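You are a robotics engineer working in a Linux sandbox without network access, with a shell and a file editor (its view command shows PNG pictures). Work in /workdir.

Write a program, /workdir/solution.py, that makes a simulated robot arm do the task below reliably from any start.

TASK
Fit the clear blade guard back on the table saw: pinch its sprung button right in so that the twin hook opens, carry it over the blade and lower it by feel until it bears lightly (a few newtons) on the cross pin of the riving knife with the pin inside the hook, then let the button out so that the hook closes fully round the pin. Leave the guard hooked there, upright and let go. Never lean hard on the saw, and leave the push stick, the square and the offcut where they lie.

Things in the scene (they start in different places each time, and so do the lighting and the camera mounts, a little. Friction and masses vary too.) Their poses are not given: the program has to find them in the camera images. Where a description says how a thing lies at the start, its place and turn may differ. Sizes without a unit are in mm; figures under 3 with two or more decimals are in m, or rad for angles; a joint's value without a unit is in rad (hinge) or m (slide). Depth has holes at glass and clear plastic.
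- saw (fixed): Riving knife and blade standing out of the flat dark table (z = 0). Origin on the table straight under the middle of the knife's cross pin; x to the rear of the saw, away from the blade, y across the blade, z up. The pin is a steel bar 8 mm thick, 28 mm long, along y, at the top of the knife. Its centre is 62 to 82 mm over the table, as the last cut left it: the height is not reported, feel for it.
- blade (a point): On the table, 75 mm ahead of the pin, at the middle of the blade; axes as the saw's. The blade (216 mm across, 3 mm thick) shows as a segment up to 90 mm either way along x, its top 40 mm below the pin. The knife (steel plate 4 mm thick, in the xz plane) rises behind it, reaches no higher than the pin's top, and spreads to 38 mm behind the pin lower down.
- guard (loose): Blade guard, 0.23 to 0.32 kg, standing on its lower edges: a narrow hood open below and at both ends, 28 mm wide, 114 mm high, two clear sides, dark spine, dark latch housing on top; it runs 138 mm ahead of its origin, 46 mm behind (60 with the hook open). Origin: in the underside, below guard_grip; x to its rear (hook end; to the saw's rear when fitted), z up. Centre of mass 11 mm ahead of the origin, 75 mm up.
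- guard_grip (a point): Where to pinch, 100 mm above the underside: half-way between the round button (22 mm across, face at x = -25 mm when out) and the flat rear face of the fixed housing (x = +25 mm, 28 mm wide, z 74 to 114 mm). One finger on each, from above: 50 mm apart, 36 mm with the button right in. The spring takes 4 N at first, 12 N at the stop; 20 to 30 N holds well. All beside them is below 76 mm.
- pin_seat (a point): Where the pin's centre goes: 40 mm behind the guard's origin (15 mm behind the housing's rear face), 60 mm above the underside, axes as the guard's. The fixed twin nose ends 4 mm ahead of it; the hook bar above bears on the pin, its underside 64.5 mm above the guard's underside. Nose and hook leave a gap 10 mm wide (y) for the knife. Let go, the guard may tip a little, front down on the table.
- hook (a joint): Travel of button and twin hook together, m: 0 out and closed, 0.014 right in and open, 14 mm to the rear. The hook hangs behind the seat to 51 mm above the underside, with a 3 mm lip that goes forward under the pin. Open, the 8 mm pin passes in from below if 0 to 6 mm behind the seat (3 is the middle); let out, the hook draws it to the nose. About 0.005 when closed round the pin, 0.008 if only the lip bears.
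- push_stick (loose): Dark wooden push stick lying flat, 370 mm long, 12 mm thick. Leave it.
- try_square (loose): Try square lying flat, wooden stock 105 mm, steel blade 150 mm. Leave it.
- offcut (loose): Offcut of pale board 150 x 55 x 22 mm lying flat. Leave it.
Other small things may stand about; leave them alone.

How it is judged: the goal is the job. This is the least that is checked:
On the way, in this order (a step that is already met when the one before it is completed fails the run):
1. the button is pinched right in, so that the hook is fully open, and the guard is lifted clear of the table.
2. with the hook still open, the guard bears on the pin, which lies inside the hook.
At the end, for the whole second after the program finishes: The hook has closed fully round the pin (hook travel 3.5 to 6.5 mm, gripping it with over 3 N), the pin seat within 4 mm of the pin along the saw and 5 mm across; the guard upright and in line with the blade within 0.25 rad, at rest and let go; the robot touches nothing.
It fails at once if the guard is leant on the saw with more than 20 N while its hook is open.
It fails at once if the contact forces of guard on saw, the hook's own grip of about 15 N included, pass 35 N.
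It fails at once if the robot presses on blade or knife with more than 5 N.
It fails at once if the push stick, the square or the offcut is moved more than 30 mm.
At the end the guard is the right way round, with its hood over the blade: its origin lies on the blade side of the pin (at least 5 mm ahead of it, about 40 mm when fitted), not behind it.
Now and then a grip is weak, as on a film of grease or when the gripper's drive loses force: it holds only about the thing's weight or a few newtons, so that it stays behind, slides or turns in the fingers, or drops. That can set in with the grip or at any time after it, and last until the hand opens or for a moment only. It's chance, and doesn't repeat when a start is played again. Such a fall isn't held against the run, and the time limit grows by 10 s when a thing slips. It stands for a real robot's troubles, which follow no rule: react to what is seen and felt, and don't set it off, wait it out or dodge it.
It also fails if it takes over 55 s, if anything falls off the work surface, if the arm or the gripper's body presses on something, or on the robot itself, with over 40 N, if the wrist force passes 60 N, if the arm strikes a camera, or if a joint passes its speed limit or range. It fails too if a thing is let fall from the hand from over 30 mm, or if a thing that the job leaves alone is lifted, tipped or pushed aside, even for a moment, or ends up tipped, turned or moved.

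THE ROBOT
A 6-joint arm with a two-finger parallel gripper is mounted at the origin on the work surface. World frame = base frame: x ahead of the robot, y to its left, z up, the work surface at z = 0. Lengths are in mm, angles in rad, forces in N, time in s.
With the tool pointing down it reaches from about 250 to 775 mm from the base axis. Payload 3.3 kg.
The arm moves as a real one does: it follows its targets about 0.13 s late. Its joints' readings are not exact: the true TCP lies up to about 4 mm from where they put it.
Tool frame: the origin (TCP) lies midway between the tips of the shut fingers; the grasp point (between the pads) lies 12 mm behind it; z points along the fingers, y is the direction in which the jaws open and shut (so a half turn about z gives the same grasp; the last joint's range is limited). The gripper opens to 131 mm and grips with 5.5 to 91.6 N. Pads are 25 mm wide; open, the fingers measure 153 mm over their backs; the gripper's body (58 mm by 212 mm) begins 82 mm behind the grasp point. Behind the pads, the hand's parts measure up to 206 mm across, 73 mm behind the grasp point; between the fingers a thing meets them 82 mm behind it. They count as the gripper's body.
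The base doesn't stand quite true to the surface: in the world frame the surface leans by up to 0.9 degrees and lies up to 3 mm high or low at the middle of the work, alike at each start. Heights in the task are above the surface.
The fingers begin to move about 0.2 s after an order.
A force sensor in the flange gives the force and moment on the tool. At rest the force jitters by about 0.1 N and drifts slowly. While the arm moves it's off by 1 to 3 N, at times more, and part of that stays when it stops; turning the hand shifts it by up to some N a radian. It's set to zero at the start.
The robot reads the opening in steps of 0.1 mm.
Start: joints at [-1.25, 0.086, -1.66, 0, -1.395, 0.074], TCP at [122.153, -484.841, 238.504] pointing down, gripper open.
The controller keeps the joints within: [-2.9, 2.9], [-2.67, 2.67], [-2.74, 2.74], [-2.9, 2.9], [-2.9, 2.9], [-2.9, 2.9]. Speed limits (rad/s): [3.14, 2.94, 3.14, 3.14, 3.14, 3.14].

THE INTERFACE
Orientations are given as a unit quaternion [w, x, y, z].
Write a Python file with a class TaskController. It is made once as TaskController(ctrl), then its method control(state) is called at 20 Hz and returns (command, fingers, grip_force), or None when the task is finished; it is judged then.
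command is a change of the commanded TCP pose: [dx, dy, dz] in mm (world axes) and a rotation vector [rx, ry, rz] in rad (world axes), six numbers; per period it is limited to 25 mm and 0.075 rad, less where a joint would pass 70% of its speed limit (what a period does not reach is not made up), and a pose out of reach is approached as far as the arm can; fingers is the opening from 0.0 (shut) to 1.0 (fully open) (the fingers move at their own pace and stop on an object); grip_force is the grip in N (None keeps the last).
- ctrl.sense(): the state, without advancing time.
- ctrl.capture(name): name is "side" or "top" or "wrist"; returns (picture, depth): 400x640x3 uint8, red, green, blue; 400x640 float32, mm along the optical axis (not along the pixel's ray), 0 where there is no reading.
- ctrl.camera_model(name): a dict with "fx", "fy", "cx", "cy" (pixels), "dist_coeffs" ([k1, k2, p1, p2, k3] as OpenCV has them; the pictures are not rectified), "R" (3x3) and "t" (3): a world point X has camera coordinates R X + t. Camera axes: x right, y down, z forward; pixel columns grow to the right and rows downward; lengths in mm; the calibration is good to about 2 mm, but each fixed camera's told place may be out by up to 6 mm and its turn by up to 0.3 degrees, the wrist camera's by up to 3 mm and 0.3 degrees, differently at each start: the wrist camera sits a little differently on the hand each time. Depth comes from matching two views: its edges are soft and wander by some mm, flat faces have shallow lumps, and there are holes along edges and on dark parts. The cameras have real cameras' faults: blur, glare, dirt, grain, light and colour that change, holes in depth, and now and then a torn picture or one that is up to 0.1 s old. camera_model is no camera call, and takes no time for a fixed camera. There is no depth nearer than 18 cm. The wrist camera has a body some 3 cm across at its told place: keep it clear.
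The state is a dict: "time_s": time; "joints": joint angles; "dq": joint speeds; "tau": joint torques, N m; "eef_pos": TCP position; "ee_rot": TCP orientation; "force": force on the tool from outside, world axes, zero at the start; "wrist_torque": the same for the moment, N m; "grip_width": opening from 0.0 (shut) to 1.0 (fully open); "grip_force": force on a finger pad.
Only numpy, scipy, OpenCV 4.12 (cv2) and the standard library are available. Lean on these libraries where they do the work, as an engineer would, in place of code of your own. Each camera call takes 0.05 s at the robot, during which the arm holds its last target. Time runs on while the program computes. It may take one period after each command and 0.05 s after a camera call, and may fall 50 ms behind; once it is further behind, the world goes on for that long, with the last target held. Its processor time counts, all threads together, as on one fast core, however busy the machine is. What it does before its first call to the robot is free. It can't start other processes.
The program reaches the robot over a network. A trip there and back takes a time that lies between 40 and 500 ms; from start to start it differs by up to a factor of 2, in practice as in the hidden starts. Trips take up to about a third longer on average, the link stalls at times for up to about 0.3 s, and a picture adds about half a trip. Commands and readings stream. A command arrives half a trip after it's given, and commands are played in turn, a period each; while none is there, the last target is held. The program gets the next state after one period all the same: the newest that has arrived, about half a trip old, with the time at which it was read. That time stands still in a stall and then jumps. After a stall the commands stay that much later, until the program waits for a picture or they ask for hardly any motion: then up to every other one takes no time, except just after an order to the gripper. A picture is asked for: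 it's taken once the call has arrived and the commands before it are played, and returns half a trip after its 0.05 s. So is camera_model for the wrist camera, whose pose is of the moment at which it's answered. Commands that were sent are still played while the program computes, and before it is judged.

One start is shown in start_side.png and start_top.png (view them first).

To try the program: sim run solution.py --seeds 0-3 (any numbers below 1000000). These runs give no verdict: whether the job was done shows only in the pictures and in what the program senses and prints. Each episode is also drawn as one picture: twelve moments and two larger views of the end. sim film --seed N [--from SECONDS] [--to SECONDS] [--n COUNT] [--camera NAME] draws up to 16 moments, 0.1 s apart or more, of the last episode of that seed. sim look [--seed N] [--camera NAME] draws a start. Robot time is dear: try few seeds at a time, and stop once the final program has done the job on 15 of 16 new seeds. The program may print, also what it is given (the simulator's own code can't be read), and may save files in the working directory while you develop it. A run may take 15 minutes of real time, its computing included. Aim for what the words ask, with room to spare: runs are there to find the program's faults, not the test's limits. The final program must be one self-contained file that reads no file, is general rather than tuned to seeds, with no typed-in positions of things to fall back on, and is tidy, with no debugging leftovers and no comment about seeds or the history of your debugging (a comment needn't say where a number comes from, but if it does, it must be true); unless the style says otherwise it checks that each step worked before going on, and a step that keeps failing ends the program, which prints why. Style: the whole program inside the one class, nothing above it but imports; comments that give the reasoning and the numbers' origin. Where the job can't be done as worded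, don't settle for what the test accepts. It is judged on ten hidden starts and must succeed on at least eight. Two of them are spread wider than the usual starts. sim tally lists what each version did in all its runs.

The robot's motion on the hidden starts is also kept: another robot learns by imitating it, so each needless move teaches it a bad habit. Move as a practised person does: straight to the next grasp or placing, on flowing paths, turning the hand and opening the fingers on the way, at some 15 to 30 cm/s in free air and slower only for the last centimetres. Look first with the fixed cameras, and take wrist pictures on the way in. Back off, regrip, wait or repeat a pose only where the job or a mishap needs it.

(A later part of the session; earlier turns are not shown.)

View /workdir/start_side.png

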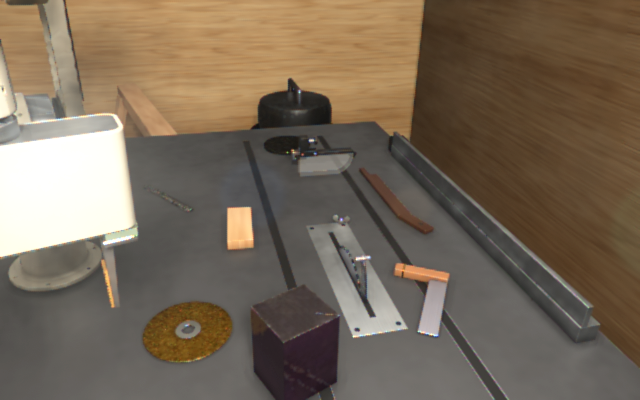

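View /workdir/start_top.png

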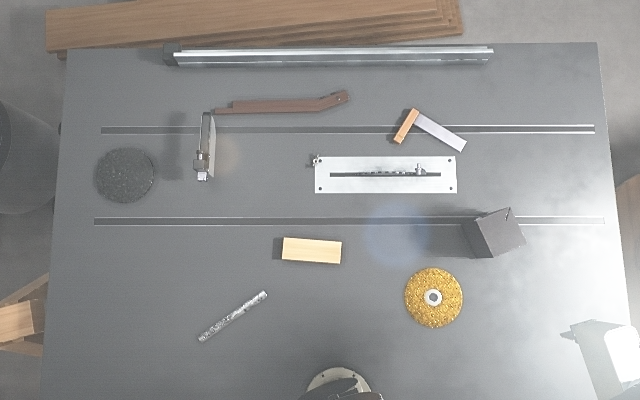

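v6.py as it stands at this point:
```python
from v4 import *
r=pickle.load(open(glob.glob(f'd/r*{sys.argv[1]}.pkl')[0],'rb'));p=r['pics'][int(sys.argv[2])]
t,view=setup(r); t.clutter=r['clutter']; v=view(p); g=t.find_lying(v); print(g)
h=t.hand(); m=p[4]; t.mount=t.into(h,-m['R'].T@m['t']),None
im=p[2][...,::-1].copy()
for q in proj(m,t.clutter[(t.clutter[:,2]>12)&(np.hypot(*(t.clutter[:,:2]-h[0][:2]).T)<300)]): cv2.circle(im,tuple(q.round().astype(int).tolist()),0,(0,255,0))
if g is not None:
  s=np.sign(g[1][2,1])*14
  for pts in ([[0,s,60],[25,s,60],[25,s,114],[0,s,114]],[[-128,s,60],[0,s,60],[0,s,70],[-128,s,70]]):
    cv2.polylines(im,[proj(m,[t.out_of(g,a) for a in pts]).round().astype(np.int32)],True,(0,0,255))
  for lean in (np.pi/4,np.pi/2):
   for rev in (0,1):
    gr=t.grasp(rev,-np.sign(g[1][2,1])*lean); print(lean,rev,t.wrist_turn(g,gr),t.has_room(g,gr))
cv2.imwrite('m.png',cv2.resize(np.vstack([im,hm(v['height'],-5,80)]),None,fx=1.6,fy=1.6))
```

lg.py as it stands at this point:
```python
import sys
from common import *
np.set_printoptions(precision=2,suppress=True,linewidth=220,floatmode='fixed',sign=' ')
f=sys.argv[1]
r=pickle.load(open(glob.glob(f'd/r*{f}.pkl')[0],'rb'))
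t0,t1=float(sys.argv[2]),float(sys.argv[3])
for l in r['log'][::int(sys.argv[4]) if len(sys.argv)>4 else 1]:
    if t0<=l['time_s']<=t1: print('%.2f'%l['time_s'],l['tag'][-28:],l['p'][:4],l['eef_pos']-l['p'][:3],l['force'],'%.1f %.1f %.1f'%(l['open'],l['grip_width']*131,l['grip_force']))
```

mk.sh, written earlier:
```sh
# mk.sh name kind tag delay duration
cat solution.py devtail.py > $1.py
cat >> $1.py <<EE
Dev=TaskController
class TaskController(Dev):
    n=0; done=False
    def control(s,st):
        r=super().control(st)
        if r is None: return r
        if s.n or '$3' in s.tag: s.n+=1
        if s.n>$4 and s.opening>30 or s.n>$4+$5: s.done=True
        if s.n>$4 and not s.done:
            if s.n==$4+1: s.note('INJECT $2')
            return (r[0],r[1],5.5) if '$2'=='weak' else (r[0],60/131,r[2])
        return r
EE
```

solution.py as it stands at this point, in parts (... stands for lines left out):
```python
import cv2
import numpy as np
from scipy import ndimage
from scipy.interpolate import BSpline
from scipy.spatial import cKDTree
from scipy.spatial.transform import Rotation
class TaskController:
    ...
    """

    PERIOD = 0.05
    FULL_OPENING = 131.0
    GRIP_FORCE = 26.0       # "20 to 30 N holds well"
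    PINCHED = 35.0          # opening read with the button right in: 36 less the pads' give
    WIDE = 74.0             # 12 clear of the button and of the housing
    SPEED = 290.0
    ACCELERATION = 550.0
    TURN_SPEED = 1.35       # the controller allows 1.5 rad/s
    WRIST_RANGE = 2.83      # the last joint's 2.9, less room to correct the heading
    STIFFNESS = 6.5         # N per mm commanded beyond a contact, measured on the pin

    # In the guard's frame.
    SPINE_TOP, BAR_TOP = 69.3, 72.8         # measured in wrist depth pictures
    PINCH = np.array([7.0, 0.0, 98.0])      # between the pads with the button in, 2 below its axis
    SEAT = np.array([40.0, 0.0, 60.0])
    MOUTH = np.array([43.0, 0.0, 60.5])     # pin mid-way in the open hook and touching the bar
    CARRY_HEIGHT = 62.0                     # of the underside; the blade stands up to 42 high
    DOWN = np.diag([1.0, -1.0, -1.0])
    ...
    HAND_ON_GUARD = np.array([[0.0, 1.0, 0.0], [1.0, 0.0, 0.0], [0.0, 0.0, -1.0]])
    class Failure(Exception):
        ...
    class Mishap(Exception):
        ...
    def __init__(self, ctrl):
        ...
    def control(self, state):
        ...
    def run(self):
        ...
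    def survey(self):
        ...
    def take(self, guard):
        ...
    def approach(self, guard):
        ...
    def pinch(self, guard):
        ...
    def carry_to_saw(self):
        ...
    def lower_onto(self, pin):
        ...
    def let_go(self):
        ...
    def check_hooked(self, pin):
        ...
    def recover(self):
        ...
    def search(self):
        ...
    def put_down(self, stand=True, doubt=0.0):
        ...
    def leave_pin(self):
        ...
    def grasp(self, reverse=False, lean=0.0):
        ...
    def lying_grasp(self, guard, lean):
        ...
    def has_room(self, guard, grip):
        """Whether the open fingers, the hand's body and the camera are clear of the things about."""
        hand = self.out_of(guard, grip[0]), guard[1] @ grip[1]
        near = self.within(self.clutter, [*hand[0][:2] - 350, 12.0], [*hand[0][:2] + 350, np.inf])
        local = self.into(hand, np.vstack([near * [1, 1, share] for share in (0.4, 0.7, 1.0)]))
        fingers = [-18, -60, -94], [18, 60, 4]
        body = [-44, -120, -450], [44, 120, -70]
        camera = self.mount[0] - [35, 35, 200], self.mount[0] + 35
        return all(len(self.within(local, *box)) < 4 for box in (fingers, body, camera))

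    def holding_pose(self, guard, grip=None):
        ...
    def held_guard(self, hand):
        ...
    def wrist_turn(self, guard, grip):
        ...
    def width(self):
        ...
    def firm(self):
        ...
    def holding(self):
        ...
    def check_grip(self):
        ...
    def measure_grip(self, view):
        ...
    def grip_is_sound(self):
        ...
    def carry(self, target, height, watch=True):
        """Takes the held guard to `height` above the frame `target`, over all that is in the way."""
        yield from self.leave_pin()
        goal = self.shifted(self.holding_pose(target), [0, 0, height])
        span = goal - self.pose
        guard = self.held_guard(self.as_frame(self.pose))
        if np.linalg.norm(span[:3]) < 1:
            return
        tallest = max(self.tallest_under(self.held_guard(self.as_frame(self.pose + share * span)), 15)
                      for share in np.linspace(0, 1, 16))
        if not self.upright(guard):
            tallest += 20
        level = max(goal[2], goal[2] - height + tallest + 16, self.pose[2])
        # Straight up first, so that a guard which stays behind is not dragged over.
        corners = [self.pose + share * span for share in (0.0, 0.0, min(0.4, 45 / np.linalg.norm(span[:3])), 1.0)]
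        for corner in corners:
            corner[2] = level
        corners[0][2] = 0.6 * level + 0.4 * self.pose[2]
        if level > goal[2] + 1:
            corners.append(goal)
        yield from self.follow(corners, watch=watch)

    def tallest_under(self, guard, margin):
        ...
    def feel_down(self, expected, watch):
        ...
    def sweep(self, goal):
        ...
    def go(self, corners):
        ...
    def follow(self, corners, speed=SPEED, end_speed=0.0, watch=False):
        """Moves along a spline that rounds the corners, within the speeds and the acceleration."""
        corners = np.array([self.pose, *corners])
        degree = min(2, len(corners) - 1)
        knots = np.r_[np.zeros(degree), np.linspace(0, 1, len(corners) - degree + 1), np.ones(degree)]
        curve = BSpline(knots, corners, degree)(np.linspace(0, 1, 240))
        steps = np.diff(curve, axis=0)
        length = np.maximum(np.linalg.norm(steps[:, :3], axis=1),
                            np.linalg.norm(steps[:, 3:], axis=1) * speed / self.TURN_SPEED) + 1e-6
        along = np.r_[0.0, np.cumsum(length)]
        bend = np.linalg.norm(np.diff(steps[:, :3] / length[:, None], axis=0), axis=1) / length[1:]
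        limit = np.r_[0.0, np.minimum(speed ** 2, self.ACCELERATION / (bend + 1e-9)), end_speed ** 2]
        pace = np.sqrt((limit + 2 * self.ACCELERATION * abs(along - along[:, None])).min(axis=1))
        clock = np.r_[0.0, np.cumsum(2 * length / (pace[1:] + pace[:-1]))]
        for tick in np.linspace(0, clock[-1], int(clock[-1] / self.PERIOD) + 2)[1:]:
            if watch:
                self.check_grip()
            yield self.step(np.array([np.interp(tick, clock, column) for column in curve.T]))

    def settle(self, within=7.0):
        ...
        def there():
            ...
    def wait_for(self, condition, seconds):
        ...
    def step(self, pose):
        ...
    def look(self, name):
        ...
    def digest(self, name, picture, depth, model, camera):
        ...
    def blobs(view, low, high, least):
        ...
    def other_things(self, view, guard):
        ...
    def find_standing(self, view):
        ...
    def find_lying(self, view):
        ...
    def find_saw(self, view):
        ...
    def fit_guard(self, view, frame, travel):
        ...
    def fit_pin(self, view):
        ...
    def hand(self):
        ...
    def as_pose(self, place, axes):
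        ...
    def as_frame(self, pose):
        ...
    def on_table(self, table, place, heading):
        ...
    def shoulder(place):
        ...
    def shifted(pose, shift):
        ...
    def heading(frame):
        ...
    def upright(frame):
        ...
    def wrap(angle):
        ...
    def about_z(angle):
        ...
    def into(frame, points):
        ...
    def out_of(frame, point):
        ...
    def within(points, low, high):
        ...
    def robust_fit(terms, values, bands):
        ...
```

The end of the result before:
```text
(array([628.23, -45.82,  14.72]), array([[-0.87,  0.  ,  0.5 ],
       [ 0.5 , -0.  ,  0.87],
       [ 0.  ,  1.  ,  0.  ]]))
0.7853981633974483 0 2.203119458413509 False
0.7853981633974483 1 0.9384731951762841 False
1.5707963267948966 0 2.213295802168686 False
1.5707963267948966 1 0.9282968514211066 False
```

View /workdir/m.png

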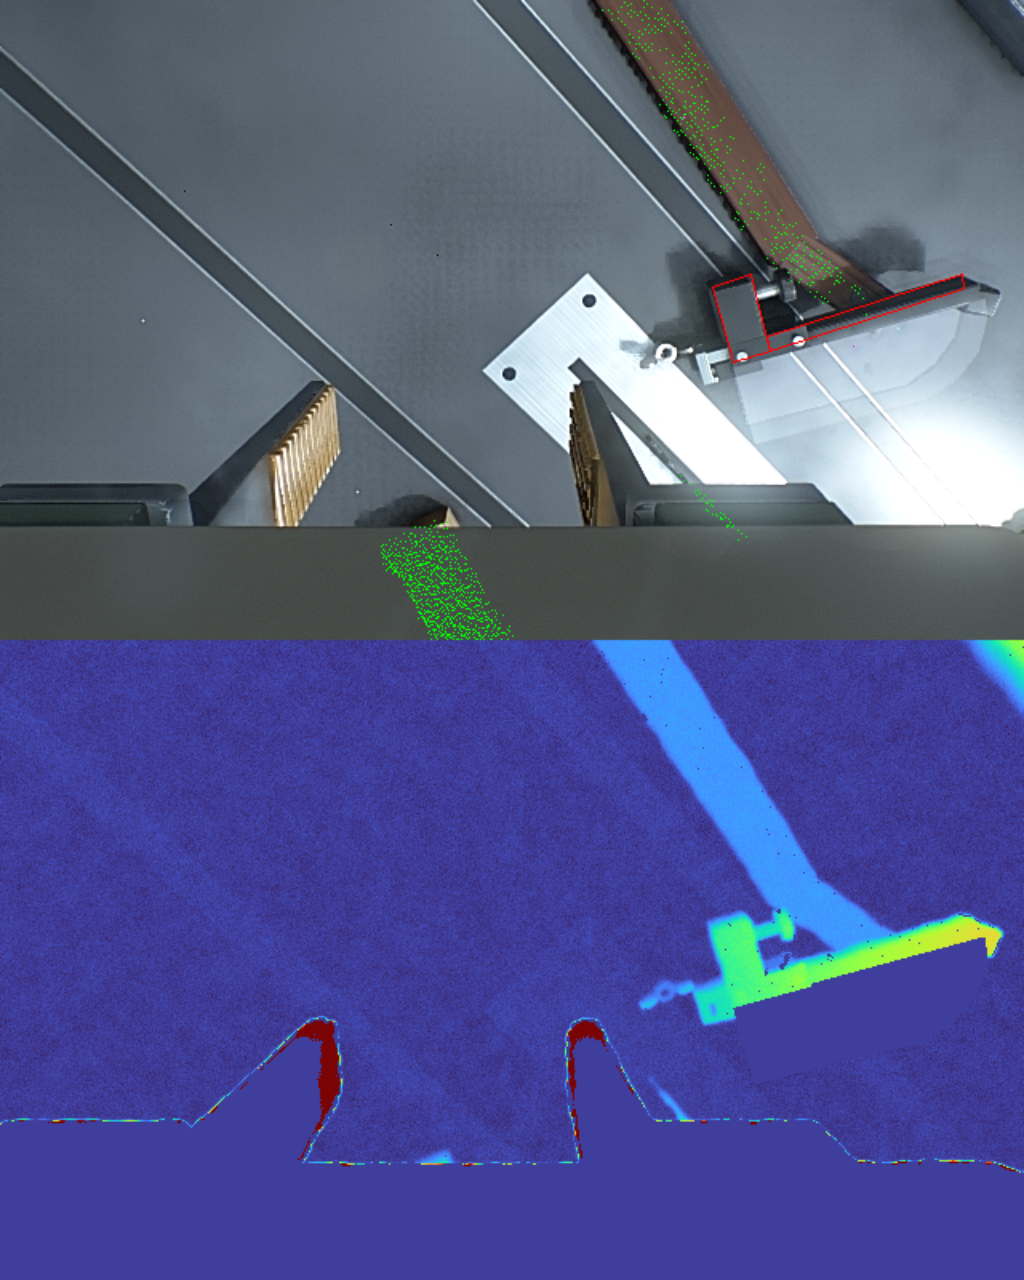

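```bash
cd /workdir; python3 - <<'E'
s=open('solution.py').read()
s=s.replace("    SPEED = 290.0\n","    SPEED, CARRY_SPEED = 290.0, 200.0\n").replace("yield from self.follow(corners, watch=watch)","yield from self.follow(corners, self.CARRY_SPEED, watch=watch)")
open('solution.py','w').write(s)
E
sh mk.sh fb drop carry_to_saw 14 8;  sim run fb.py --seeds 23-23 | grep -v -E "printed"; sim run fb.py --seeds 26-26 | grep -v -E "printed"
```

```text
seed 23: ran (9.77 s, 0.08 s of it while the program computed)
  peaks (forces smoothed over 0.04 s; joint_speed as a share of its limit): {'wrist_N': 4.18, 'joint_speed': 0.27}
    0.25 guard [401.797 312.817  -4.244] j6 1.85 saw [ 549.534 -164.578   -8.047] -1.69 12298 1
    6.55 INJECT drop
    Mishap: the grip has let the button out
    Stopped: the fallen guard lies where the fingers cannot get round it
    /workdir/d/r1799215245413262833.pkl
seed 23 drawn, picture: /workdir/pics/film_39_23.png
1 run
seed 26: ran (39.72 s, 0.13 s of it while the program computed)
  peaks (forces smoothed over 0.04 s; joint_speed as a share of its limit): {'wrist_N': 7.09, 'joint_speed': 0.7}
    0.23 guard [396.66  339.666  -2.292] j6 2.21 saw [ 520.569 -200.506   -6.959] -1.52 12306 1
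    6.81 INJECT drop
    Mishap: the grip has let the button out
    20.59 touch -2.52 peak 5.9 end 5.3 dur 4.0
    22.65 release jump 0.1 at w 35.0 maxF 2.0
    31.05 grip True [ 0.434  0.973 -1.738] [0.013 0.001 0.01 ]
    31.05 pin h 79.0 vs coarse [ 6.062 -6.879] 0.002
    36.01 touch 0.13 peak 4.8 end 4.2 dur 3.9
    38.15 release jump -6.3 at w 42.5 maxF 6.3
    38.36 hooked miss [-0.211  0.619  0.393] [ 0.    -0.141 -0.002]
    The guard is hooked on the pin.
    /workdir/d/r1799215269638060650.pkl
seed 26 drawn, picture: /workdir/pics/film_40_26.png
1 run
```

```bash
cd /workdir; python3 v6.py 5413262833 -1; python3 lg.py 9638060650 7 29 6
```

View /workdir/m.png

View /workdir/pics/film_40_26.png

```text
(array([419.05, 250.84,  14.52]), array([[-0.9 ,  0.  ,  0.43],
       [-0.43, -0.  , -0.9 ],
       [ 0.  , -1.  ,  0.  ]]))
0.7853981633974483 0 1.5480371718019612 False
0.7853981633974483 1 1.5935554817878321 False
1.5707963267948966 0 1.5303998574747144 False
1.5707963267948966 1 1.6111927961150785 False
7.22 recover [417.02 246.77 144.47  -1.14] [-10.94  59.70   3.14] [-0.55  1.83 -2.71] 20.0 43.0 7.1
7.50 recover/search/go/follow [418.53 239.89 150.48  -1.12] [-1.76 14.30 -2.16] [ 0.13 -0.03 -0.24] 74.0 60.0 0.0
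7.82 recover/search/go/follow [418.53 239.89 197.26  -1.12] [ -0.63   0.40 -46.51] [ 0.48  1.06 -2.04] 74.0 33.3 0.0
8.12 recover/search/go/follow [418.53 239.89 229.33  -1.12] [ -0.51   0.04 -34.28] [-0.07  0.57  0.04] 74.0 73.6 0.0
8.65 take/pinch/go/follow [418.50 239.33 230.00  -1.11] [-0.38  0.22 -0.30] [ 0.20  0.11 -0.57] 74.0 74.0 0.0
8.96 take/pinch/go/follow [418.10 231.09 229.18  -0.93] [ 1.66  6.54  1.63] [-0.24  0.43 -0.18] 74.0 74.0 0.0
9.25 take/pinch/go/follow [417.30 214.50 223.21  -0.56] [  2.04  14.10   8.42] [ 0.14  0.42 -0.06] 74.0 74.0 0.0
9.55 take/pinch/go/follow [416.45 196.94 210.56  -0.18] [  2.10  15.34  14.53] [ 0.80  2.02  0.85] 74.0 74.0 0.0
9.85 take/pinch/go/follow [ 415.60  179.38  191.42    0.21] [  1.47  17.66  21.74] [ 0.04  0.25  0.38] 74.0 74.0 0.0
10.15 take/pinch/go/follow [ 414.75  161.82  165.78    0.59] [  1.13  18.24  28.51] [ 1.24 -0.14  1.48] 74.0 74.0 0.0
10.45 take/pinch/go/follow [ 413.89  144.27  133.64    0.98] [-0.39 20.79 38.22] [ 0.23  0.76  0.96] 74.0 74.0 0.0
10.73 take/pinch/go/follow [ 413.06  127.08   95.90    1.36] [  0.44  26.62  57.19] [-0.64  0.52 -0.02] 74.0 74.0 0.0
11.03 take/pinch/go/follow [ 412.58  117.20   71.38    1.57] [-2.30 23.37 51.67] [-0.21  3.31 -0.27] 74.0 74.0 0.0
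11.35 ake/pinch/go/settle/wait_for [ 412.52  115.95   68.13    1.60] [-2.06 13.52 27.92] [-0.64  0.89 -0.35] 74.0 74.0 0.0
11.65 ake/pinch/go/settle/wait_for [ 412.52  115.95   68.13    1.60] [-1.96 12.77 24.41] [-0.54  1.37  0.78] 74.0 74.0 0.0
11.86 ake/pinch/go/settle/wait_for [ 412.52  115.95   68.13    1.60] [-1.81 12.72 24.03] [-0.73  1.60  0.87] 74.0 74.0 0.0
12.24 ake/pinch/go/settle/wait_for [ 412.52  115.95   68.13    1.60] [-1.80 12.56 23.42] [-0.78  1.68  0.54] 74.0 74.0 0.0
12.55 take/pinch/follow [ 410.88  129.86   85.57    1.35] [-0.13 -1.33  5.97] [-0.59  1.44  0.46] 74.0 74.0 0.0
12.84 take/pinch/follow [ 411.64  140.42   47.43    1.57] [ -0.46 -10.29  39.51] [-1.14  1.83  2.47] 74.0 74.0 0.0
13.14 take/pinch/follow [ 411.19  160.50   23.56    1.60] [  0.86 -21.14  26.68] [ 0.40  2.85  0.31] 74.0 74.0 0.0
13.46 take/pinch [ 410.83  172.50   11.56    1.60] [  3.76 -13.52  14.71] [-0.84  2.28  0.81] 66.0 74.0 0.0
13.74 take/pinch [ 406.63  172.37   11.56    1.60] [ 4.23 -0.08  0.79] [-1.12  1.41  0.05] 41.0 74.0 0.0
14.05 take/pinch/wait_for [ 403.83  172.29   11.56    1.60] [ 1.84  0.95 -1.38] [-2.36 -0.65  6.78] 20.0 47.8 6.0
14.36 take/put_down/carry/follow [ 403.83  172.29   14.32    1.60] [-0.88  1.08 -3.32] [-0.67  1.84 -2.34] 20.0 35.0 25.9
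14.66 take/put_down/carry/follow [ 403.83  172.29   54.41    1.60] [  1.64  -0.09 -39.86] [-0.80  1.00 -3.94] 20.0 35.0 25.9
14.96 take/put_down/carry/follow [ 403.82  172.48  108.91    1.60] [  0.96  -1.23 -54.33] [-0.09  0.40 -3.15] 20.0 35.0 25.9
15.25 take/put_down/carry/follow [ 403.42  184.01  126.80    1.60] [ -0.27 -13.36 -21.72] [-0.98  1.17 -2.34] 20.0 35.0 25.9
15.55 take/put_down/carry/follow [ 402.62  206.62  127.28    1.60] [ -3.64 -26.18  -4.28] [-0.45 -0.49 -1.57] 20.0 35.0 25.9
15.86 take/put_down/carry/follow [ 401.81  229.41  127.28    1.60] [ -2.18 -27.26   0.48] [-1.12  0.72 -3.21] 20.0 35.0 25.9
16.15 take/put_down/carry/follow [ 401.02  251.63  122.30    1.60] [ -0.83 -26.60   6.78] [-0.71 -0.89 -2.99] 20.0 35.0 25.9
16.45 take/put_down/carry/follow [ 400.69  261.08  101.98    1.60] [  0.57 -12.89  21.79] [-0.89 -0.97 -1.88] 20.0 35.0 25.9
16.75 take/put_down/feel_down [ 400.69  261.15   99.28    1.60] [-0.06 -2.50  3.84] [-0.98 -1.35 -4.65] 20.0 35.0 25.9
17.05 take/put_down/feel_down [ 400.69  261.15   97.80    1.60] [ 0.44 -0.54  3.00] [-0.66 -1.49 -1.59] 20.0 35.0 25.9
17.34 take/put_down/feel_down [ 400.69  261.15   95.85    1.60] [-0.28 -0.45  2.42] [-0.67 -2.01 -2.57] 20.0 35.0 25.9
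17.65 take/put_down/feel_down [ 400.69  261.15   93.90    1.60] [-0.43 -0.55  2.62] [-0.97 -1.73 -2.53] 20.0 35.0 25.9
17.94 take/put_down/feel_down [ 400.69  261.15   92.18    1.60] [ 0.15  0.20  2.11] [-0.80 -1.24 -2.84] 20.0 35.0 25.9
18.25 take/put_down/feel_down [ 400.69  261.15   91.64    1.60] [ 0.43  0.54  0.91] [-0.98 -1.29 -2.44] 20.0 35.0 25.9
18.56 take/put_down/feel_down [ 400.69  261.15   91.10    1.60] [ 0.53  0.68  0.92] [-1.18 -1.60 -2.63] 20.0 35.0 25.9
18.86 take/put_down/feel_down [ 400.69  261.15   90.56    1.60] [ 0.20  0.19  0.65] [-1.04 -1.12 -2.54] 20.0 35.0 25.9
19.15 take/put_down/feel_down [ 400.69  261.15   90.02    1.60] [ 0.11  0.04  0.59] [-0.82 -1.10 -2.39] 20.0 35.0 25.9
19.45 take/put_down/feel_down [ 400.69  261.15   89.48    1.60] [ 0.09  0.00  0.57] [-1.00 -1.52 -2.59] 20.0 35.0 25.9
19.74 take/put_down/feel_down [ 400.69  261.15   88.94    1.60] [ 0.08 -0.00  0.58] [-1.12 -1.51 -2.53] 20.0 35.0 25.9
20.04 take/put_down/feel_down [ 400.69  261.15   88.40    1.60] [ 0.09 -0.03  0.59] [-0.87 -1.72 -2.27] 20.0 35.0 25.9
20.36 take/put_down/feel_down [ 400.69  261.15   88.13    1.60] [ 0.07 -0.08  0.58] [-0.76 -1.15  0.93] 20.0 35.0 25.8
20.62 take/put_down/let_go [ 400.69  261.15   88.13    1.60] [ 0.06 -0.12  0.51] [-0.21 -0.50  3.67] 37.2 35.0 25.8
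20.96 take/put_down/let_go [ 400.69  261.15   88.13    1.60] [ 0.08 -0.09  0.45] [-0.88 -0.97  4.41] 44.4 35.7 12.4
21.25 take/put_down/let_go [ 400.69  261.15   88.13    1.60] [ 0.54  0.01  0.47] [ 0.98 -0.98  5.91] 51.6 42.3 7.2
21.56 take/put_down/let_go [ 400.69  261.15   88.13    1.60] [ 0.55  0.05  0.40] [ 0.23 -1.49  3.51] 67.0 49.6 3.4
21.86 take/put_down/let_go/follow [ 400.67  261.60   88.60    1.60] [ 0.46 -0.50 -0.87] [-0.81 -1.53  0.56] 82.0 61.6 0.0
22.13 take/put_down/let_go/follow [ 399.92  282.91  110.20    1.60] [  0.67 -21.47 -22.68] [-0.29 -1.66  0.37] 82.0 77.9 0.0
22.45 take/put_down/let_go/follow [ 399.17  304.21  131.80    1.60] [  0.90 -21.82 -22.73] [-1.65 -1.06  1.68] 82.0 82.0 0.0
22.75 take/approach/go/follow [ 399.16  304.30  132.54    1.57] [ 0.31 -0.46 -2.16] [-1.25 -1.66  0.53] 74.0 82.0 0.0
23.03 take/approach/go/follow [ 399.27  301.40  134.61    1.35] [-2.01  4.26 -2.36] [-1.28 -0.86  0.31] 74.0 77.8 0.0
23.35 take/approach/go/follow [ 399.45  296.36  137.85    0.97] [-1.21  6.03 -3.76] [-2.02 -1.29 -0.06] 74.0 74.0 0.0
23.65 take/approach/go/follow [ 399.64  291.21  140.69    0.58] [-1.74  4.89 -6.78] [-0.82 -0.74 -0.46] 74.0 74.0 0.0
23.96 take/approach/go/follow [ 399.82  286.06  143.06    0.19] [-0.21  5.75 -3.47] [-2.38 -0.51 -0.19] 74.0 74.0 0.0
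24.26 take/approach/go/follow [400.01 280.91 144.94  -0.20] [-0.12  5.73 -2.67] [-1.65  0.81  1.02] 74.0 74.0 0.0
24.55 take/approach/go/follow [400.20 275.77 146.35  -0.59] [-0.12  5.90 -1.88] [-1.02  0.87 -0.06] 74.0 74.0 0.0
24.84 take/approach/go/follow [400.38 270.62 147.28  -0.98] [-0.26  6.41 -0.98] [-1.24  0.52 -1.01] 74.0 74.0 0.0
25.16 take/approach/go/follow [400.56 265.75 147.72  -1.35] [ 0.34  4.23 -0.32] [-0.28  1.38 -0.32] 74.0 74.0 0.0
25.44 take/approach/go/follow [400.65 263.34 147.78  -1.53] [ 0.11  2.09  0.03] [-0.80  0.68 -0.33] 74.0 74.0 0.0
26.07 take/pinch/follow [400.86 263.33 145.13  -1.54] [ 0.82  0.25  3.53] [-0.07  0.05 -0.16] 74.0 74.0 0.0
26.37 take/pinch/follow [401.99 264.15 109.31  -1.54] [-1.56 -1.15 36.43] [-0.50 -0.73  0.71] 74.0 74.0 0.0
26.68 take/pinch/follow [402.19 264.26  85.52  -1.54] [-0.90 -0.50 23.18] [ 0.50  0.54 -0.11] 74.0 74.0 0.0
26.94 take/pinch [399.39 264.18  85.50  -1.54] [ 2.01 -0.43  0.65] [-0.30  0.14 -0.74] 44.0 74.0 0.0
27.27 take/pinch/wait_for [395.19 264.06  85.46  -1.54] [ 4.17 -0.24 -1.74] [ 1.54  0.24 -0.04] 20.0 51.3 0.4
27.57 carry_to_saw/carry/follow [395.19 264.06  86.25  -1.54] [-0.43 -0.47 -1.58] [ 0.25  0.20 -2.99] 20.0 35.0 26.0
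27.88 carry_to_saw/carry/follow [395.19 264.06 118.21  -1.54] [ -0.01  -0.16 -32.32] [ 0.63  0.22 -3.71] 20.0 35.0 26.0
28.16 carry_to_saw/carry/follow [397.02 257.19 144.36  -1.51] [ -1.97   6.59 -29.34] [ 1.10  0.52 -3.44] 20.0 35.0 26.0
28.46 carry_to_saw/carry/follow [409.96 208.49 146.67  -1.31] [-13.50  50.67  -3.37] [-0.96  1.42 -3.78] 20.0 35.0 26.0
28.74 carry_to_saw/carry/follow [425.26 150.91 146.67  -1.07] [-14.77  67.34   2.82] [ 0.69  1.43 -2.24] 20.0 35.0 26.0
```

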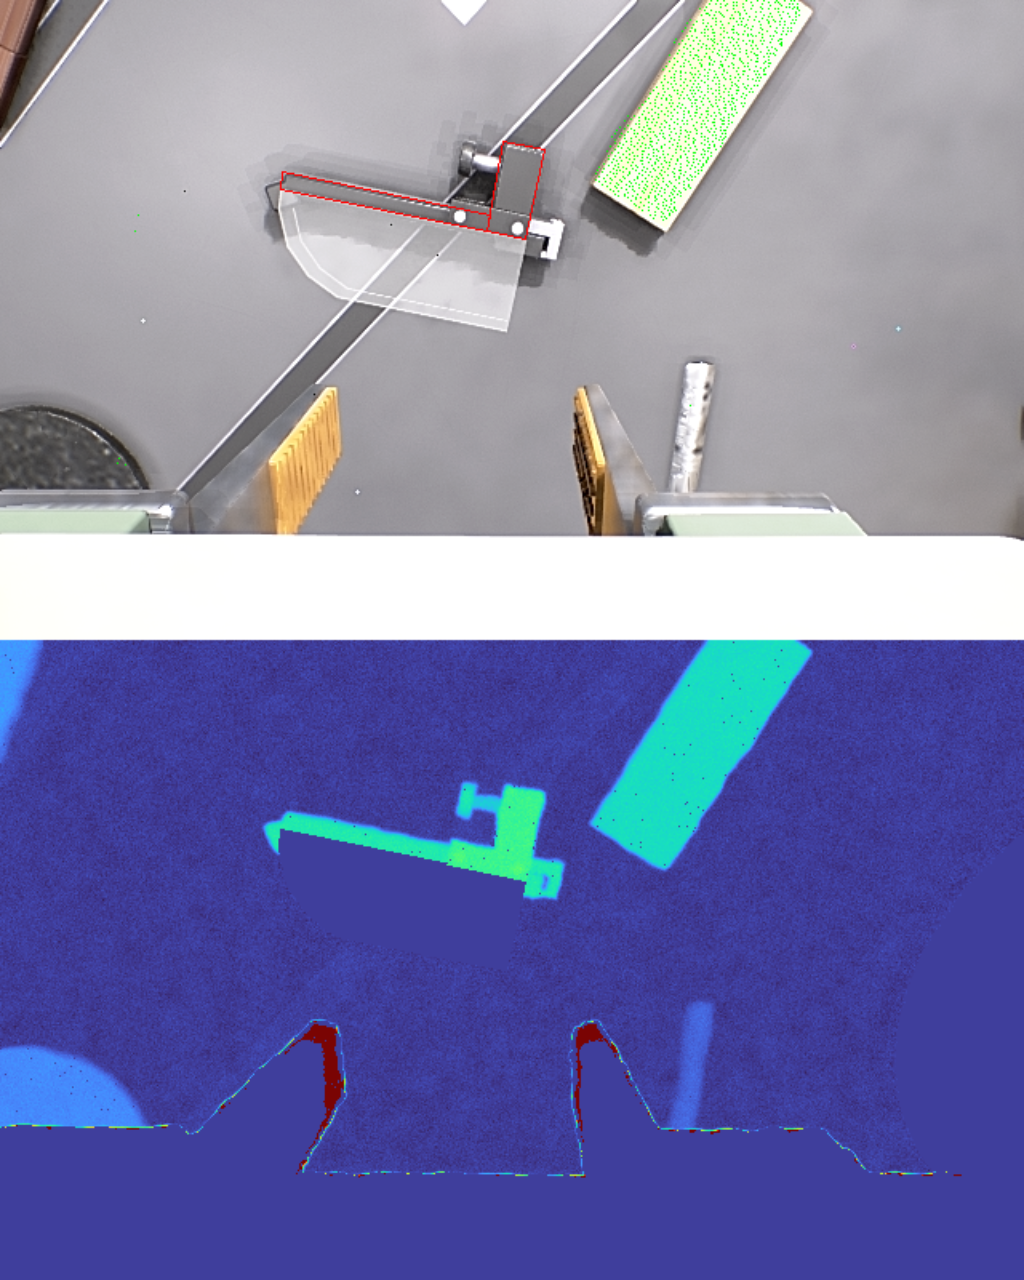

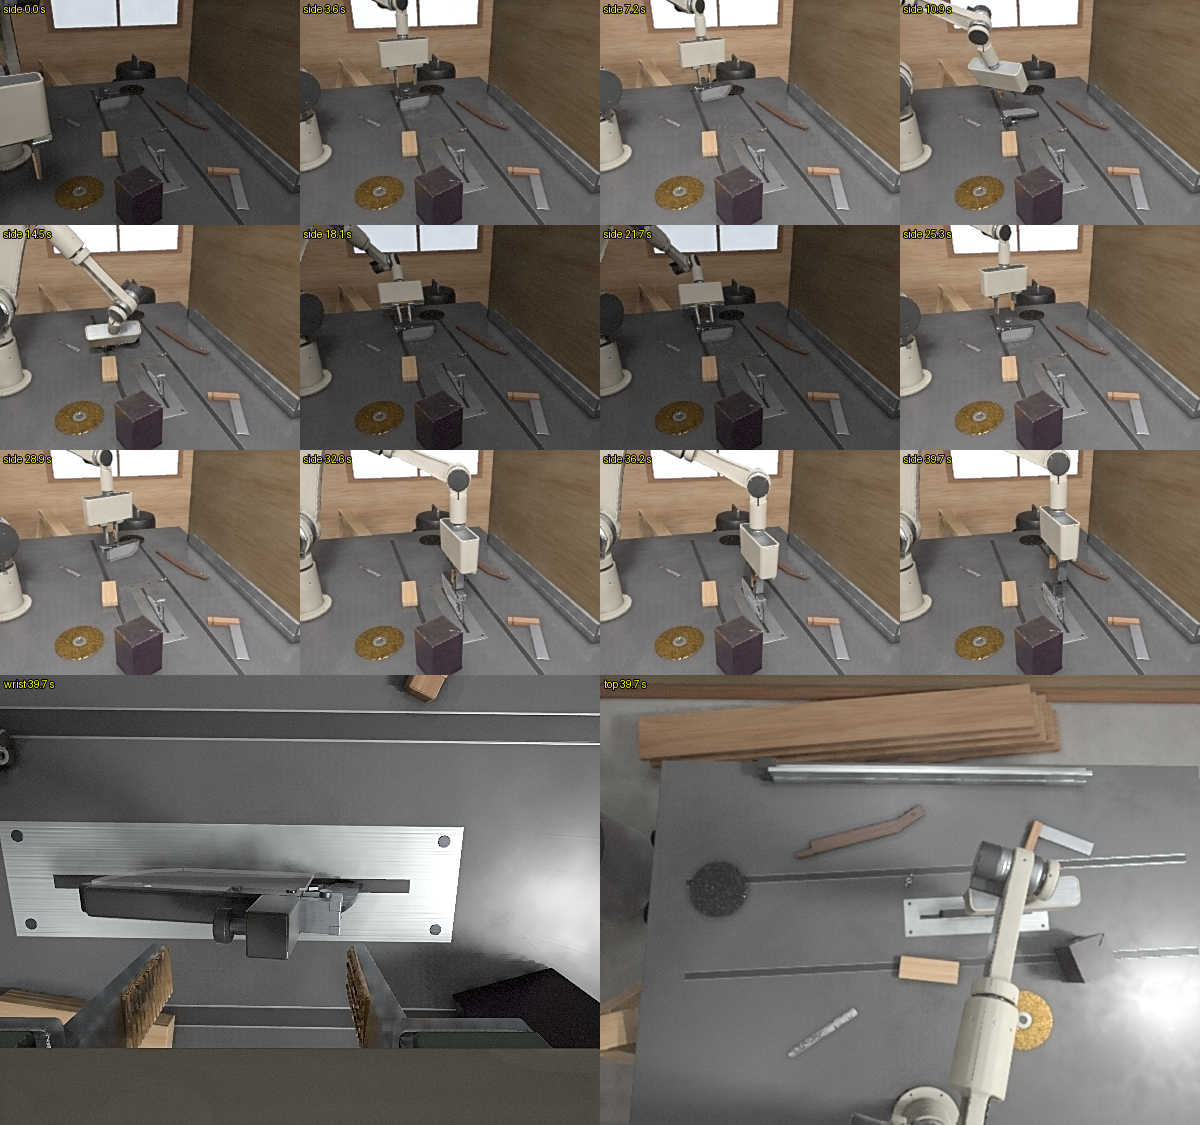

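```bash
cd /workdir; python3 - <<'E'
s=open('solution.py').read()
def rep(a,b):
    global s
    assert s.count(a)==1,a
    s=s.replace(a,b)
rep("hand = self.out_of(guard, grip[0]), guard[1] @ grip[1]","hand = self.out_of(guard, grip[0] * [0, 1, 1]), guard[1] @ grip[1]")
rep("fingers = [-18, -60, -94], [18, 60, 4]","fingers = [-18, -56, -94], [18, 56, 4]")
rep('''        length = np.maximum(np.linalg.norm(steps[:, :3], axis=1),
                            np.linalg.norm(steps[:, 3:], axis=1) * speed / self.TURN_SPEED) + 1e-6
''','''        # Leaning turns the last joint as well, so its share adds to the yaw's.
        turning = abs(steps[:, 3]) + 1.4 * np.linalg.norm(steps[:, 4:], axis=1)
        length = np.maximum(np.linalg.norm(steps[:, :3], axis=1), turning * speed / self.TURN_SPEED) + 1e-6
''')
open('solution.py','w').write(s)
E
cat solution.py devtail.py > fd.py; cat >> fd.py <<'E'
Dev=TaskController
class TaskController(Dev):
    k=0;j=0
    def lower_onto(s,pin):
        s.k+=1
        if s.k==1: pin=(pin[0]-5.5*pin[1][:,0],pin[1])
        yield from super().lower_onto(pin)
    def check_hooked(s,pin):
        s.j+=1; super().check_hooked(pin)
        if s.j==1: raise s.Mishap('injected')
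E
sim run fd.py --seeds 8-8 | grep -v printed;  sh mk.sh fb drop carry_to_saw 14 8;  sim run fb.py --seeds 23-23 | grep -v -E "printed"
```

```text
seed 8: ran (40.18 s, 0.08 s of it while the program computed)
  peaks (forces smoothed over 0.04 s; joint_speed as a share of its limit): {'wrist_N': 32.9, 'joint_speed': 0.38}
    0.36 guard [411.915 228.857   1.378] j6 1.60 saw [ 510.209 -125.499   -0.707] -1.49 12275 1
    8.96 grip True [ 0.653 -0.053 -1.771] [ 0.008 -0.002  0.003]
    8.96 pin h 80.6 vs coarse [2.312 0.7  ] 0.003
    12.07 touch 11.47 peak 5.8 end 4.9 dur 2.2
    Mishap: the guard touched too early
    13.55 grip True [ 0.431 -0.017 -1.762] [ 0.008 -0.002  0.004]
    14.75 grip True [ 0.676 -0.014 -1.75 ] [ 0.006 -0.002  0.002]
    14.75 pin h 80.3 vs coarse [0.385 0.217] 0.002
    20.52 touch -0.58 peak 4.8 end 4.6 dur 4.8
    22.93 release jump -7.5 at w 40.7 maxF 7.6
    23.23 hooked miss [0.227 0.85  1.421] [-0.006 -0.15  -0.007]
    Mishap: injected
    30.55 grip True [ 0.79  -0.05   0.579] [-0.    -0.014  0.003]
    30.55 pin h 80.4 vs coarse [0.4   0.004] 0.000
    36.31 touch -0.84 peak 4.7 end 4.3 dur 4.8
    38.52 release jump -7.3 at w 40.9 maxF 7.3
    38.80 hooked miss [0.301 0.651 1.711] [-0.003 -0.149 -0.006]
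    The guard is hooked on the pin.
    /workdir/d/r1799215345227009615.pkl
seed 8 drawn, picture: /workdir/pics/film_41_8.png
1 run
seed 23: ran (35.34 s, 0.07 s of it while the program computed)
  peaks (forces smoothed over 0.04 s; joint_speed as a share of its limit): {'wrist_N': 7.79, 'joint_speed': 0.37}
    0.25 guard [401.797 312.817  -4.244] j6 1.85 saw [ 549.534 -164.578   -8.047] -1.69 12298 1
    6.54 INJECT drop
    Mishap: the grip has let the button out
    18.12 touch -0.52 peak 4.3 end 3.4 dur 3.4
    20.17 release jump 0.2 at w 35.4 maxF 2.9
    26.48 grip True [-0.849  1.671 -2.285] [-0.01  -0.002  0.002]
    26.48 pin h 76.0 vs coarse [-0.89   0.459] 0.002
    31.70 touch -0.14 peak 4.5 end 4.3 dur 4.3
    33.78 release jump -7.9 at w 41.1 maxF 7.9
    33.99 hooked miss [0.387 0.479 0.594] [-0.001 -0.114 -0.004]
    The guard is hooked on the pin.
    /workdir/d/r1799215372465084587.pkl
seed 23 drawn, picture: /workdir/pics/film_42_23.png
1 run
```

```bash
cd /workdir; python3 lg.py 5227009615 11.3 12.6 2; python3 lg.py 5227009615 25.5 30 1
```

```text
11.38 lower_onto/feel_down [509.05 -84.29 111.96   0.09] [ 0.02 -0.20  2.28] [ 8.46  1.04 -2.14] 20.0 35.0 26.0
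11.47 lower_onto/feel_down [509.05 -84.29 111.31   0.09] [ 0.12 -0.22  2.69] [ 8.21  1.39 -2.18] 20.0 35.0 26.0
11.56 lower_onto/feel_down [509.05 -84.29 110.66   0.09] [ 0.06 -0.21  2.92] [ 8.56  0.80 -2.03] 20.0 35.0 26.0
11.66 lower_onto/feel_down [509.05 -84.29 110.22   0.09] [ 0.16 -0.25  3.00] [ 8.44 -0.26 -0.86] 20.0 35.0 26.0
11.77 lower_onto/feel_down [509.05 -84.29 111.98   0.09] [ 0.39 -0.30  0.79] [ 8.15 -1.53  1.55] 20.0 35.0 26.0
11.83 lower_onto/feel_down [509.05 -84.29 111.98   0.09] [ 0.55 -0.34  0.53] [ 8.30 -3.34  2.70] 20.0 35.0 26.0
11.96 lower_onto/feel_down [509.05 -84.29 111.98   0.09] [ 0.80 -0.56 -0.05] [ 9.23 -4.98  2.82] 20.0 35.0 26.0
12.07 recover [509.05 -84.29 111.98   0.09] [ 0.77 -0.70 -0.08] [ 9.18 -4.79  1.49] 20.0 34.9 26.0
12.17 recover [509.05 -84.29 111.98   0.09] [ 0.78 -0.70 -0.07] [ 9.24 -4.91  1.77] 20.0 34.9 26.0
12.28 recover/leave_pin/follow [509.05 -84.29 112.63   0.09] [ 0.77 -0.68 -0.74] [ 9.19 -5.02  1.77] 20.0 34.9 26.0
12.37 recover/leave_pin/follow [509.04 -84.31 115.06   0.09] [ 0.77 -0.67 -3.16] [ 9.17 -4.78  1.83] 20.0 34.9 26.0
12.47 recover/leave_pin/follow [509.04 -84.33 117.50   0.09] [ 0.79 -0.64 -5.59] [ 9.29 -4.85  1.73] 20.0 34.9 26.0
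12.57 recover/leave_pin/follow [509.03 -84.35 119.93   0.09] [ 0.79 -0.62 -8.03] [ 9.34 -4.50  1.72] 20.0 34.9 26.0
25.55 take/pinch/follow [512.33 -84.14 158.81   0.10] [-0.43 -0.56  6.43] [ 8.65  0.41 -0.88] 74.0 74.0 0.0
25.88 take/pinch/follow [512.12 -83.72 157.64   0.10] [ 0.72 -0.89  2.78] [ 8.56  0.95  0.17] 74.0 74.0 0.0
25.93 take/pinch/follow [511.77 -83.04 155.62   0.09] [ 1.01 -1.56  4.71] [ 8.01  1.44  0.01] 74.0 74.0 0.0
25.96 take/pinch/follow [511.28 -82.11 152.59   0.09] [ 1.43 -2.50  7.66] [ 8.28  1.45  0.37] 74.0 74.0 0.0
26.02 take/pinch/follow [510.68 -81.02 148.38   0.08] [ 1.98 -3.55 11.75] [ 8.15  0.95  0.62] 74.0 74.0 0.0
26.06 take/pinch/follow [510.18 -80.20 143.94   0.08] [ 2.49 -4.27 16.01] [ 8.34  0.90  0.91] 74.0 74.0 0.0
26.06 take/pinch/follow [509.80 -79.82 138.53   0.08] [ 2.88 -4.65 21.41] [ 8.34  0.90  0.91] 74.0 74.0 0.0
26.06 take/pinch/follow [509.77 -80.39 133.13   0.08] [ 2.90 -4.09 26.81] [ 8.34  0.90  0.91] 74.0 74.0 0.0
26.06 take/pinch/follow [509.86 -81.33 126.91   0.08] [ 2.82 -3.15 33.04] [ 8.34  0.90  0.91] 74.0 74.0 0.0
26.27 take/pinch/follow [509.95 -82.41 119.73   0.08] [ 1.04 -1.12 32.37] [ 8.20  1.36 -0.95] 74.0 74.0 0.0
26.32 take/pinch/follow [510.05 -83.47 112.72   0.08] [-0.08  0.94 37.72] [ 8.13  1.88 -0.46] 74.0 74.0 0.0
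26.38 take/pinch/follow [510.13 -84.35 106.91   0.08] [-0.12  2.67 43.08] [ 8.43  0.61  0.22] 74.0 74.0 0.0
26.41 take/pinch/follow [510.19 -85.04 102.38   0.08] [  0.47   3.42  47.34] [ 8.87  1.03  1.28] 74.0 74.0 0.0
26.45 take/pinch/follow [510.23 -85.53  99.15   0.08] [  1.09   3.72  49.44] [ 8.86  0.74  1.95] 74.0 74.0 0.0
26.52 take/pinch/follow [510.26 -85.82  97.23   0.08] [  0.75   4.24  46.51] [ 8.48  2.59  1.10] 74.0 74.0 0.0
26.57 take/pinch/follow [510.27 -85.92  96.56   0.08] [  0.27   4.88  43.90] [ 7.90  3.12  0.65] 74.0 74.0 0.0
26.63 take/pinch [510.27 -85.92  96.56   0.08] [  0.15   5.38  37.84] [ 8.36  2.03  1.31] 66.0 74.0 0.0
26.68 take/pinch [510.27 -85.92  96.56   0.08] [  0.46   5.09  33.08] [ 8.78  3.09  1.87] 60.0 74.0 0.0
26.72 take/pinch [510.27 -85.92  96.56   0.08] [  0.71   4.52  27.65] [ 8.42  2.37  2.14] 54.0 74.0 0.0
26.77 take/pinch [510.27 -85.92  96.56   0.08] [  0.76   4.05  20.74] [ 7.89  1.31  1.38] 50.0 74.0 0.0
26.80 take/pinch [510.37 -87.30  96.77   0.08] [  0.50   5.23  16.05] [ 8.02  3.14  0.62] 47.0 74.0 0.0
26.88 take/pinch [510.48 -88.68  96.99   0.08] [-0.29  5.65  6.66] [ 7.71  1.68  0.76] 44.0 74.0 0.0
26.92 take/pinch [510.58 -90.06  97.20   0.08] [-0.59  6.53  3.91] [ 7.47  2.46  0.19] 41.0 74.0 0.0
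26.98 take/pinch [510.69 -91.44  97.41   0.08] [-0.83  7.09  0.92] [ 7.88  1.26  0.21] 38.0 74.0 0.0
27.02 take/pinch [510.80 -92.82  97.62   0.08] [-0.86  8.02 -0.18] [ 8.13  1.66  0.52] 35.0 74.0 0.0
27.07 take/pinch/wait_for [510.80 -92.82  97.62   0.08] [-0.57  7.63 -0.40] [ 8.10  1.09  0.59] 20.0 74.0 0.0
27.12 take/pinch/wait_for [510.80 -92.82  97.62   0.08] [-0.30  7.32 -0.39] [ 8.46  1.55  1.01] 20.0 73.1 0.0
27.18 take/pinch/wait_for [510.80 -92.82  97.62   0.08] [-0.21  7.03 -0.39] [ 8.41  1.83  1.02] 20.0 67.8 0.0
27.22 take/pinch/wait_for [510.80 -92.82  97.62   0.08] [-0.22  6.58 -0.36] [ 8.31  1.61  0.55] 20.0 62.9 0.0
27.27 take/pinch/wait_for [510.80 -92.82  97.62   0.08] [-0.44  5.43 -0.39] [ 8.35  2.17  0.84] 20.0 55.9 0.0
27.33 take/pinch/wait_for [510.80 -92.82  97.62   0.08] [-0.60  4.29 -0.36] [  8.74  11.75   6.33] 20.0 50.7 4.9
27.37 take/pinch/wait_for [510.80 -92.82  97.62   0.08] [-0.59  3.74 -0.31] [  8.71  14.24   9.68] 20.0 48.5 5.6
27.42 take/pinch/wait_for [510.80 -92.82  97.62   0.08] [-0.65  3.02 -0.36] [  8.78  16.13  11.48] 20.0 45.4 6.6
27.45 take/pinch/wait_for [510.80 -92.82  97.62   0.08] [-0.71  2.74 -0.38] [  8.65  17.36  12.52] 20.0 43.2 6.9
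27.50 take/pinch/wait_for [510.80 -92.82  97.62   0.08] [-0.78  2.54 -0.43] [  8.78  18.75  13.63] 20.0 40.2 7.5
27.57 take/pinch/wait_for [510.80 -92.82  97.62   0.08] [-0.73  3.41 -0.51] [  5.51  32.38  17.66] 20.0 36.4 13.9
27.63 o_saw/carry/leave_pin/follow [510.79 -92.72  98.26   0.08] [-0.61  3.84 -1.15] [  4.53  22.52  17.15] 20.0 34.9 26.0
27.68 o_saw/carry/leave_pin/follow [510.77 -92.54  99.46   0.08] [-0.60  3.67 -2.36] [  4.44  23.01  17.65] 20.0 34.9 26.0
27.73 o_saw/carry/leave_pin/follow [510.76 -92.36 100.67   0.08] [-0.56  3.48 -3.55] [  4.46  22.78  17.59] 20.0 34.9 26.0
27.77 o_saw/carry/leave_pin/follow [510.74 -92.18 101.87   0.08] [-0.55  3.31 -4.75] [  4.40  23.24  17.94] 20.0 34.9 26.0
27.83 o_saw/carry/leave_pin/follow [510.72 -91.99 103.07   0.08] [-0.53  3.11 -5.95] [  4.27  22.97  17.70] 20.0 34.9 26.0
27.86 o_saw/carry/leave_pin/follow [510.71 -91.81 104.28   0.08] [-0.52  2.93 -7.17] [  4.47  23.08  17.67] 20.0 34.9 26.0
27.93 o_saw/carry/leave_pin/follow [510.69 -91.63 105.48   0.08] [-0.50  2.76 -8.37] [  4.43  22.96  18.08] 20.0 34.9 26.0
27.97 o_saw/carry/leave_pin/follow [510.67 -91.45 106.69   0.08] [-0.50  2.56 -9.58] [  4.58  22.99  17.84] 20.0 34.9 26.0
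28.00 o_saw/carry/leave_pin/follow [510.66 -91.27 107.89   0.08] [ -0.47   2.39 -10.77] [  4.55  22.86  17.78] 20.0 34.9 26.0
28.07 o_saw/carry/leave_pin/follow [510.64 -91.08 109.09   0.08] [ -0.43   2.23 -11.96] [  3.90  22.90  16.09] 20.0 34.9 26.0
28.13 o_saw/carry/leave_pin/follow [510.63 -90.90 110.30   0.08] [ -0.45   2.02 -13.12] [  5.59  21.59  10.06] 20.0 34.9 26.0
28.18 o_saw/carry/leave_pin/follow [510.61 -90.72 111.50   0.08] [ -0.53   1.83 -14.24] [  7.93  20.11   3.63] 20.0 34.9 26.0
28.23 o_saw/carry/leave_pin/follow [510.59 -90.54 112.70   0.08] [ -0.59   1.60 -15.31] [ 9.35 18.63 -1.20] 20.0 34.9 26.0
28.27 o_saw/carry/leave_pin/follow [510.58 -90.35 113.91   0.08] [ -0.93   1.38 -16.23] [ 9.85 16.81 -5.55] 20.0 34.8 26.0
28.32 o_saw/carry/leave_pin/follow [510.56 -90.17 115.11   0.08] [ -1.64   1.12 -16.93] [ 9.26 16.39 -5.71] 20.0 34.8 26.0
28.36 o_saw/carry/leave_pin/follow [510.54 -89.99 116.32   0.08] [ -2.04   0.88 -17.61] [ 8.14 16.51 -7.15] 20.0 34.8 26.0
28.43 o_saw/carry/leave_pin/follow [510.53 -89.81 117.52   0.08] [ -2.60   0.61 -17.58] [ 8.04 17.71 -8.10] 20.0 34.8 26.1
28.47 o_saw/carry/leave_pin/follow [510.51 -89.63 118.72   0.08] [ -2.83   0.46 -17.92] [ 7.53 17.32 -8.03] 20.0 34.8 26.1
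28.50 o_saw/carry/leave_pin/follow [510.50 -89.53 119.37   0.08] [ -2.96   0.41 -17.87] [ 8.01 18.14 -7.97] 20.0 34.8 26.1
28.53 carry_to_saw/carry/follow [510.50 -89.53 120.27   0.08] [ -2.96   0.43 -18.01] [ 8.53 17.30 -8.77] 20.0 34.9 26.1
28.62 carry_to_saw/carry/follow [510.50 -89.53 122.07   0.08] [ -2.95   0.46 -17.58] [ 8.04 17.53 -7.67] 20.0 34.9 26.2
28.67 carry_to_saw/carry/follow [510.50 -89.53 125.41   0.08] [ -2.96   0.45 -19.90] [ 8.05 17.68 -8.42] 20.0 34.9 26.2
28.73 carry_to_saw/carry/follow [510.50 -89.53 130.11   0.08] [ -3.00   0.47 -23.20] [ 7.46 17.31 -8.34] 20.0 34.9 26.3
28.78 carry_to_saw/carry/follow [510.50 -89.53 136.15   0.08] [ -3.04   0.48 -27.81] [ 6.93 18.17 -6.19] 20.0 34.9 26.2
28.80 carry_to_saw/carry/follow [510.50 -89.53 143.53   0.08] [ -3.04   0.47 -34.75] [ 6.83 17.67 -3.32] 20.0 34.9 26.1
28.83 carry_to_saw/carry/follow [510.50 -89.53 152.14   0.08] [ -2.99   0.31 -42.33] [ 7.06 11.25 -3.18] 20.0 35.0 26.1
28.91 carry_to_saw/carry/follow [510.50 -89.53 160.08   0.08] [ -2.46  -0.50 -47.72] [ 8.86  1.59 -2.08] 20.0 35.0 25.9
28.98 carry_to_saw/carry/follow [510.50 -89.53 166.69   0.08] [ -2.07  -1.71 -51.87] [ 8.57  1.56 -2.09] 20.0 35.0 25.9
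29.02 carry_to_saw/carry/follow [510.32 -89.18 171.92   0.08] [ -1.94  -2.14 -55.81] [ 8.90  1.37 -2.62] 20.0 35.0 25.9
29.08 carry_to_saw/carry/follow [509.70 -87.97 175.64   0.08] [ -1.20  -3.57 -55.73] [ 8.08  1.56 -3.11] 20.0 35.0 25.9
29.10 carry_to_saw/carry/follow [508.70 -86.04 178.04   0.08] [ -0.13  -5.56 -56.87] [ 8.18  1.96 -3.45] 20.0 35.0 25.9
29.13 carry_to_saw/carry/follow [507.28 -83.29 179.40   0.08] [  1.50  -8.48 -55.26] [ 7.54  2.03 -2.53] 20.0 35.0 25.9
29.23 carry_to_saw/carry/follow [505.27 -79.40 179.70   0.08] [  4.12 -12.83 -44.48] [ 7.91  1.96 -3.05] 20.0 35.0 25.9
29.27 carry_to_saw/carry/follow [502.64 -74.32 179.70   0.08] [  7.11 -17.81 -36.81] [ 8.48  1.63 -2.05] 20.0 35.0 25.9
29.32 carry_to_saw/carry/follow [499.47 -68.17 179.70   0.08] [ 10.81 -23.62 -28.60] [ 8.80  2.30 -2.72] 20.0 35.0 25.9
29.38 carry_to_saw/carry/follow [496.63 -62.69 179.70   0.08] [ 14.21 -28.91 -20.71] [ 7.64  1.51 -1.49] 20.0 35.0 26.0
29.42 carry_to_saw/carry/follow [494.42 -58.41 179.70   0.08] [ 16.70 -32.89 -14.84] [ 7.78  0.89 -1.20] 20.0 35.0 25.9
29.46 carry_to_saw/carry/follow [492.71 -55.10 178.99   0.08] [ 18.43 -35.57  -9.22] [ 8.54  0.45 -0.40] 20.0 35.0 25.9
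29.50 carry_to_saw/carry/follow [491.25 -52.29 177.01   0.08] [ 19.58 -37.34  -3.46] [ 8.11  0.15 -1.49] 20.0 35.0 25.9
29.57 carry_to_saw/carry/follow [489.98 -49.83 173.54   0.08] [ 19.29 -36.54   4.12] [ 8.75  1.29 -1.33] 20.0 35.0 25.9
29.63 carry_to_saw/carry/follow [488.94 -47.81 168.30   0.08] [ 18.48 -34.52  10.86] [ 8.39  0.85 -2.63] 20.0 35.0 25.9
29.67 carry_to_saw/carry/follow [488.22 -46.42 161.63   0.08] [ 18.25 -32.85  18.30] [ 8.09  0.37 -2.71] 20.0 35.0 25.9
29.73 carry_to_saw/carry/follow [487.88 -45.76 155.63   0.08] [ 17.01 -27.06  25.68] [ 8.37  1.00 -1.55] 20.0 35.0 25.9
29.78 carry_to_saw/carry/follow [487.74 -45.49 150.95   0.08] [ 14.79 -20.59  31.22] [ 8.41  1.03 -1.26] 20.0 35.0 25.9
29.82 carry_to_saw/carry/follow [487.70 -45.40 147.61   0.08] [ 12.82 -16.39  34.80] [ 8.21  0.23 -2.33] 20.0 35.0 25.9
29.88 carry_to_saw/carry/follow [487.69 -45.39 145.78   0.08] [ 10.58 -12.10  36.49] [ 8.43  0.34 -1.09] 20.0 35.0 25.9
29.93 carry_to_saw/carry/follow [487.68 -45.38 144.90   0.08] [ 8.43 -8.75 36.38] [ 8.03  1.16 -1.13] 20.0 35.0 25.9
29.97 carry_to_saw/settle/wait_for [487.68 -45.38 144.90   0.08] [ 6.09 -6.54 34.58] [ 8.07  1.05 -1.18] 20.0 35.0 25.9
```

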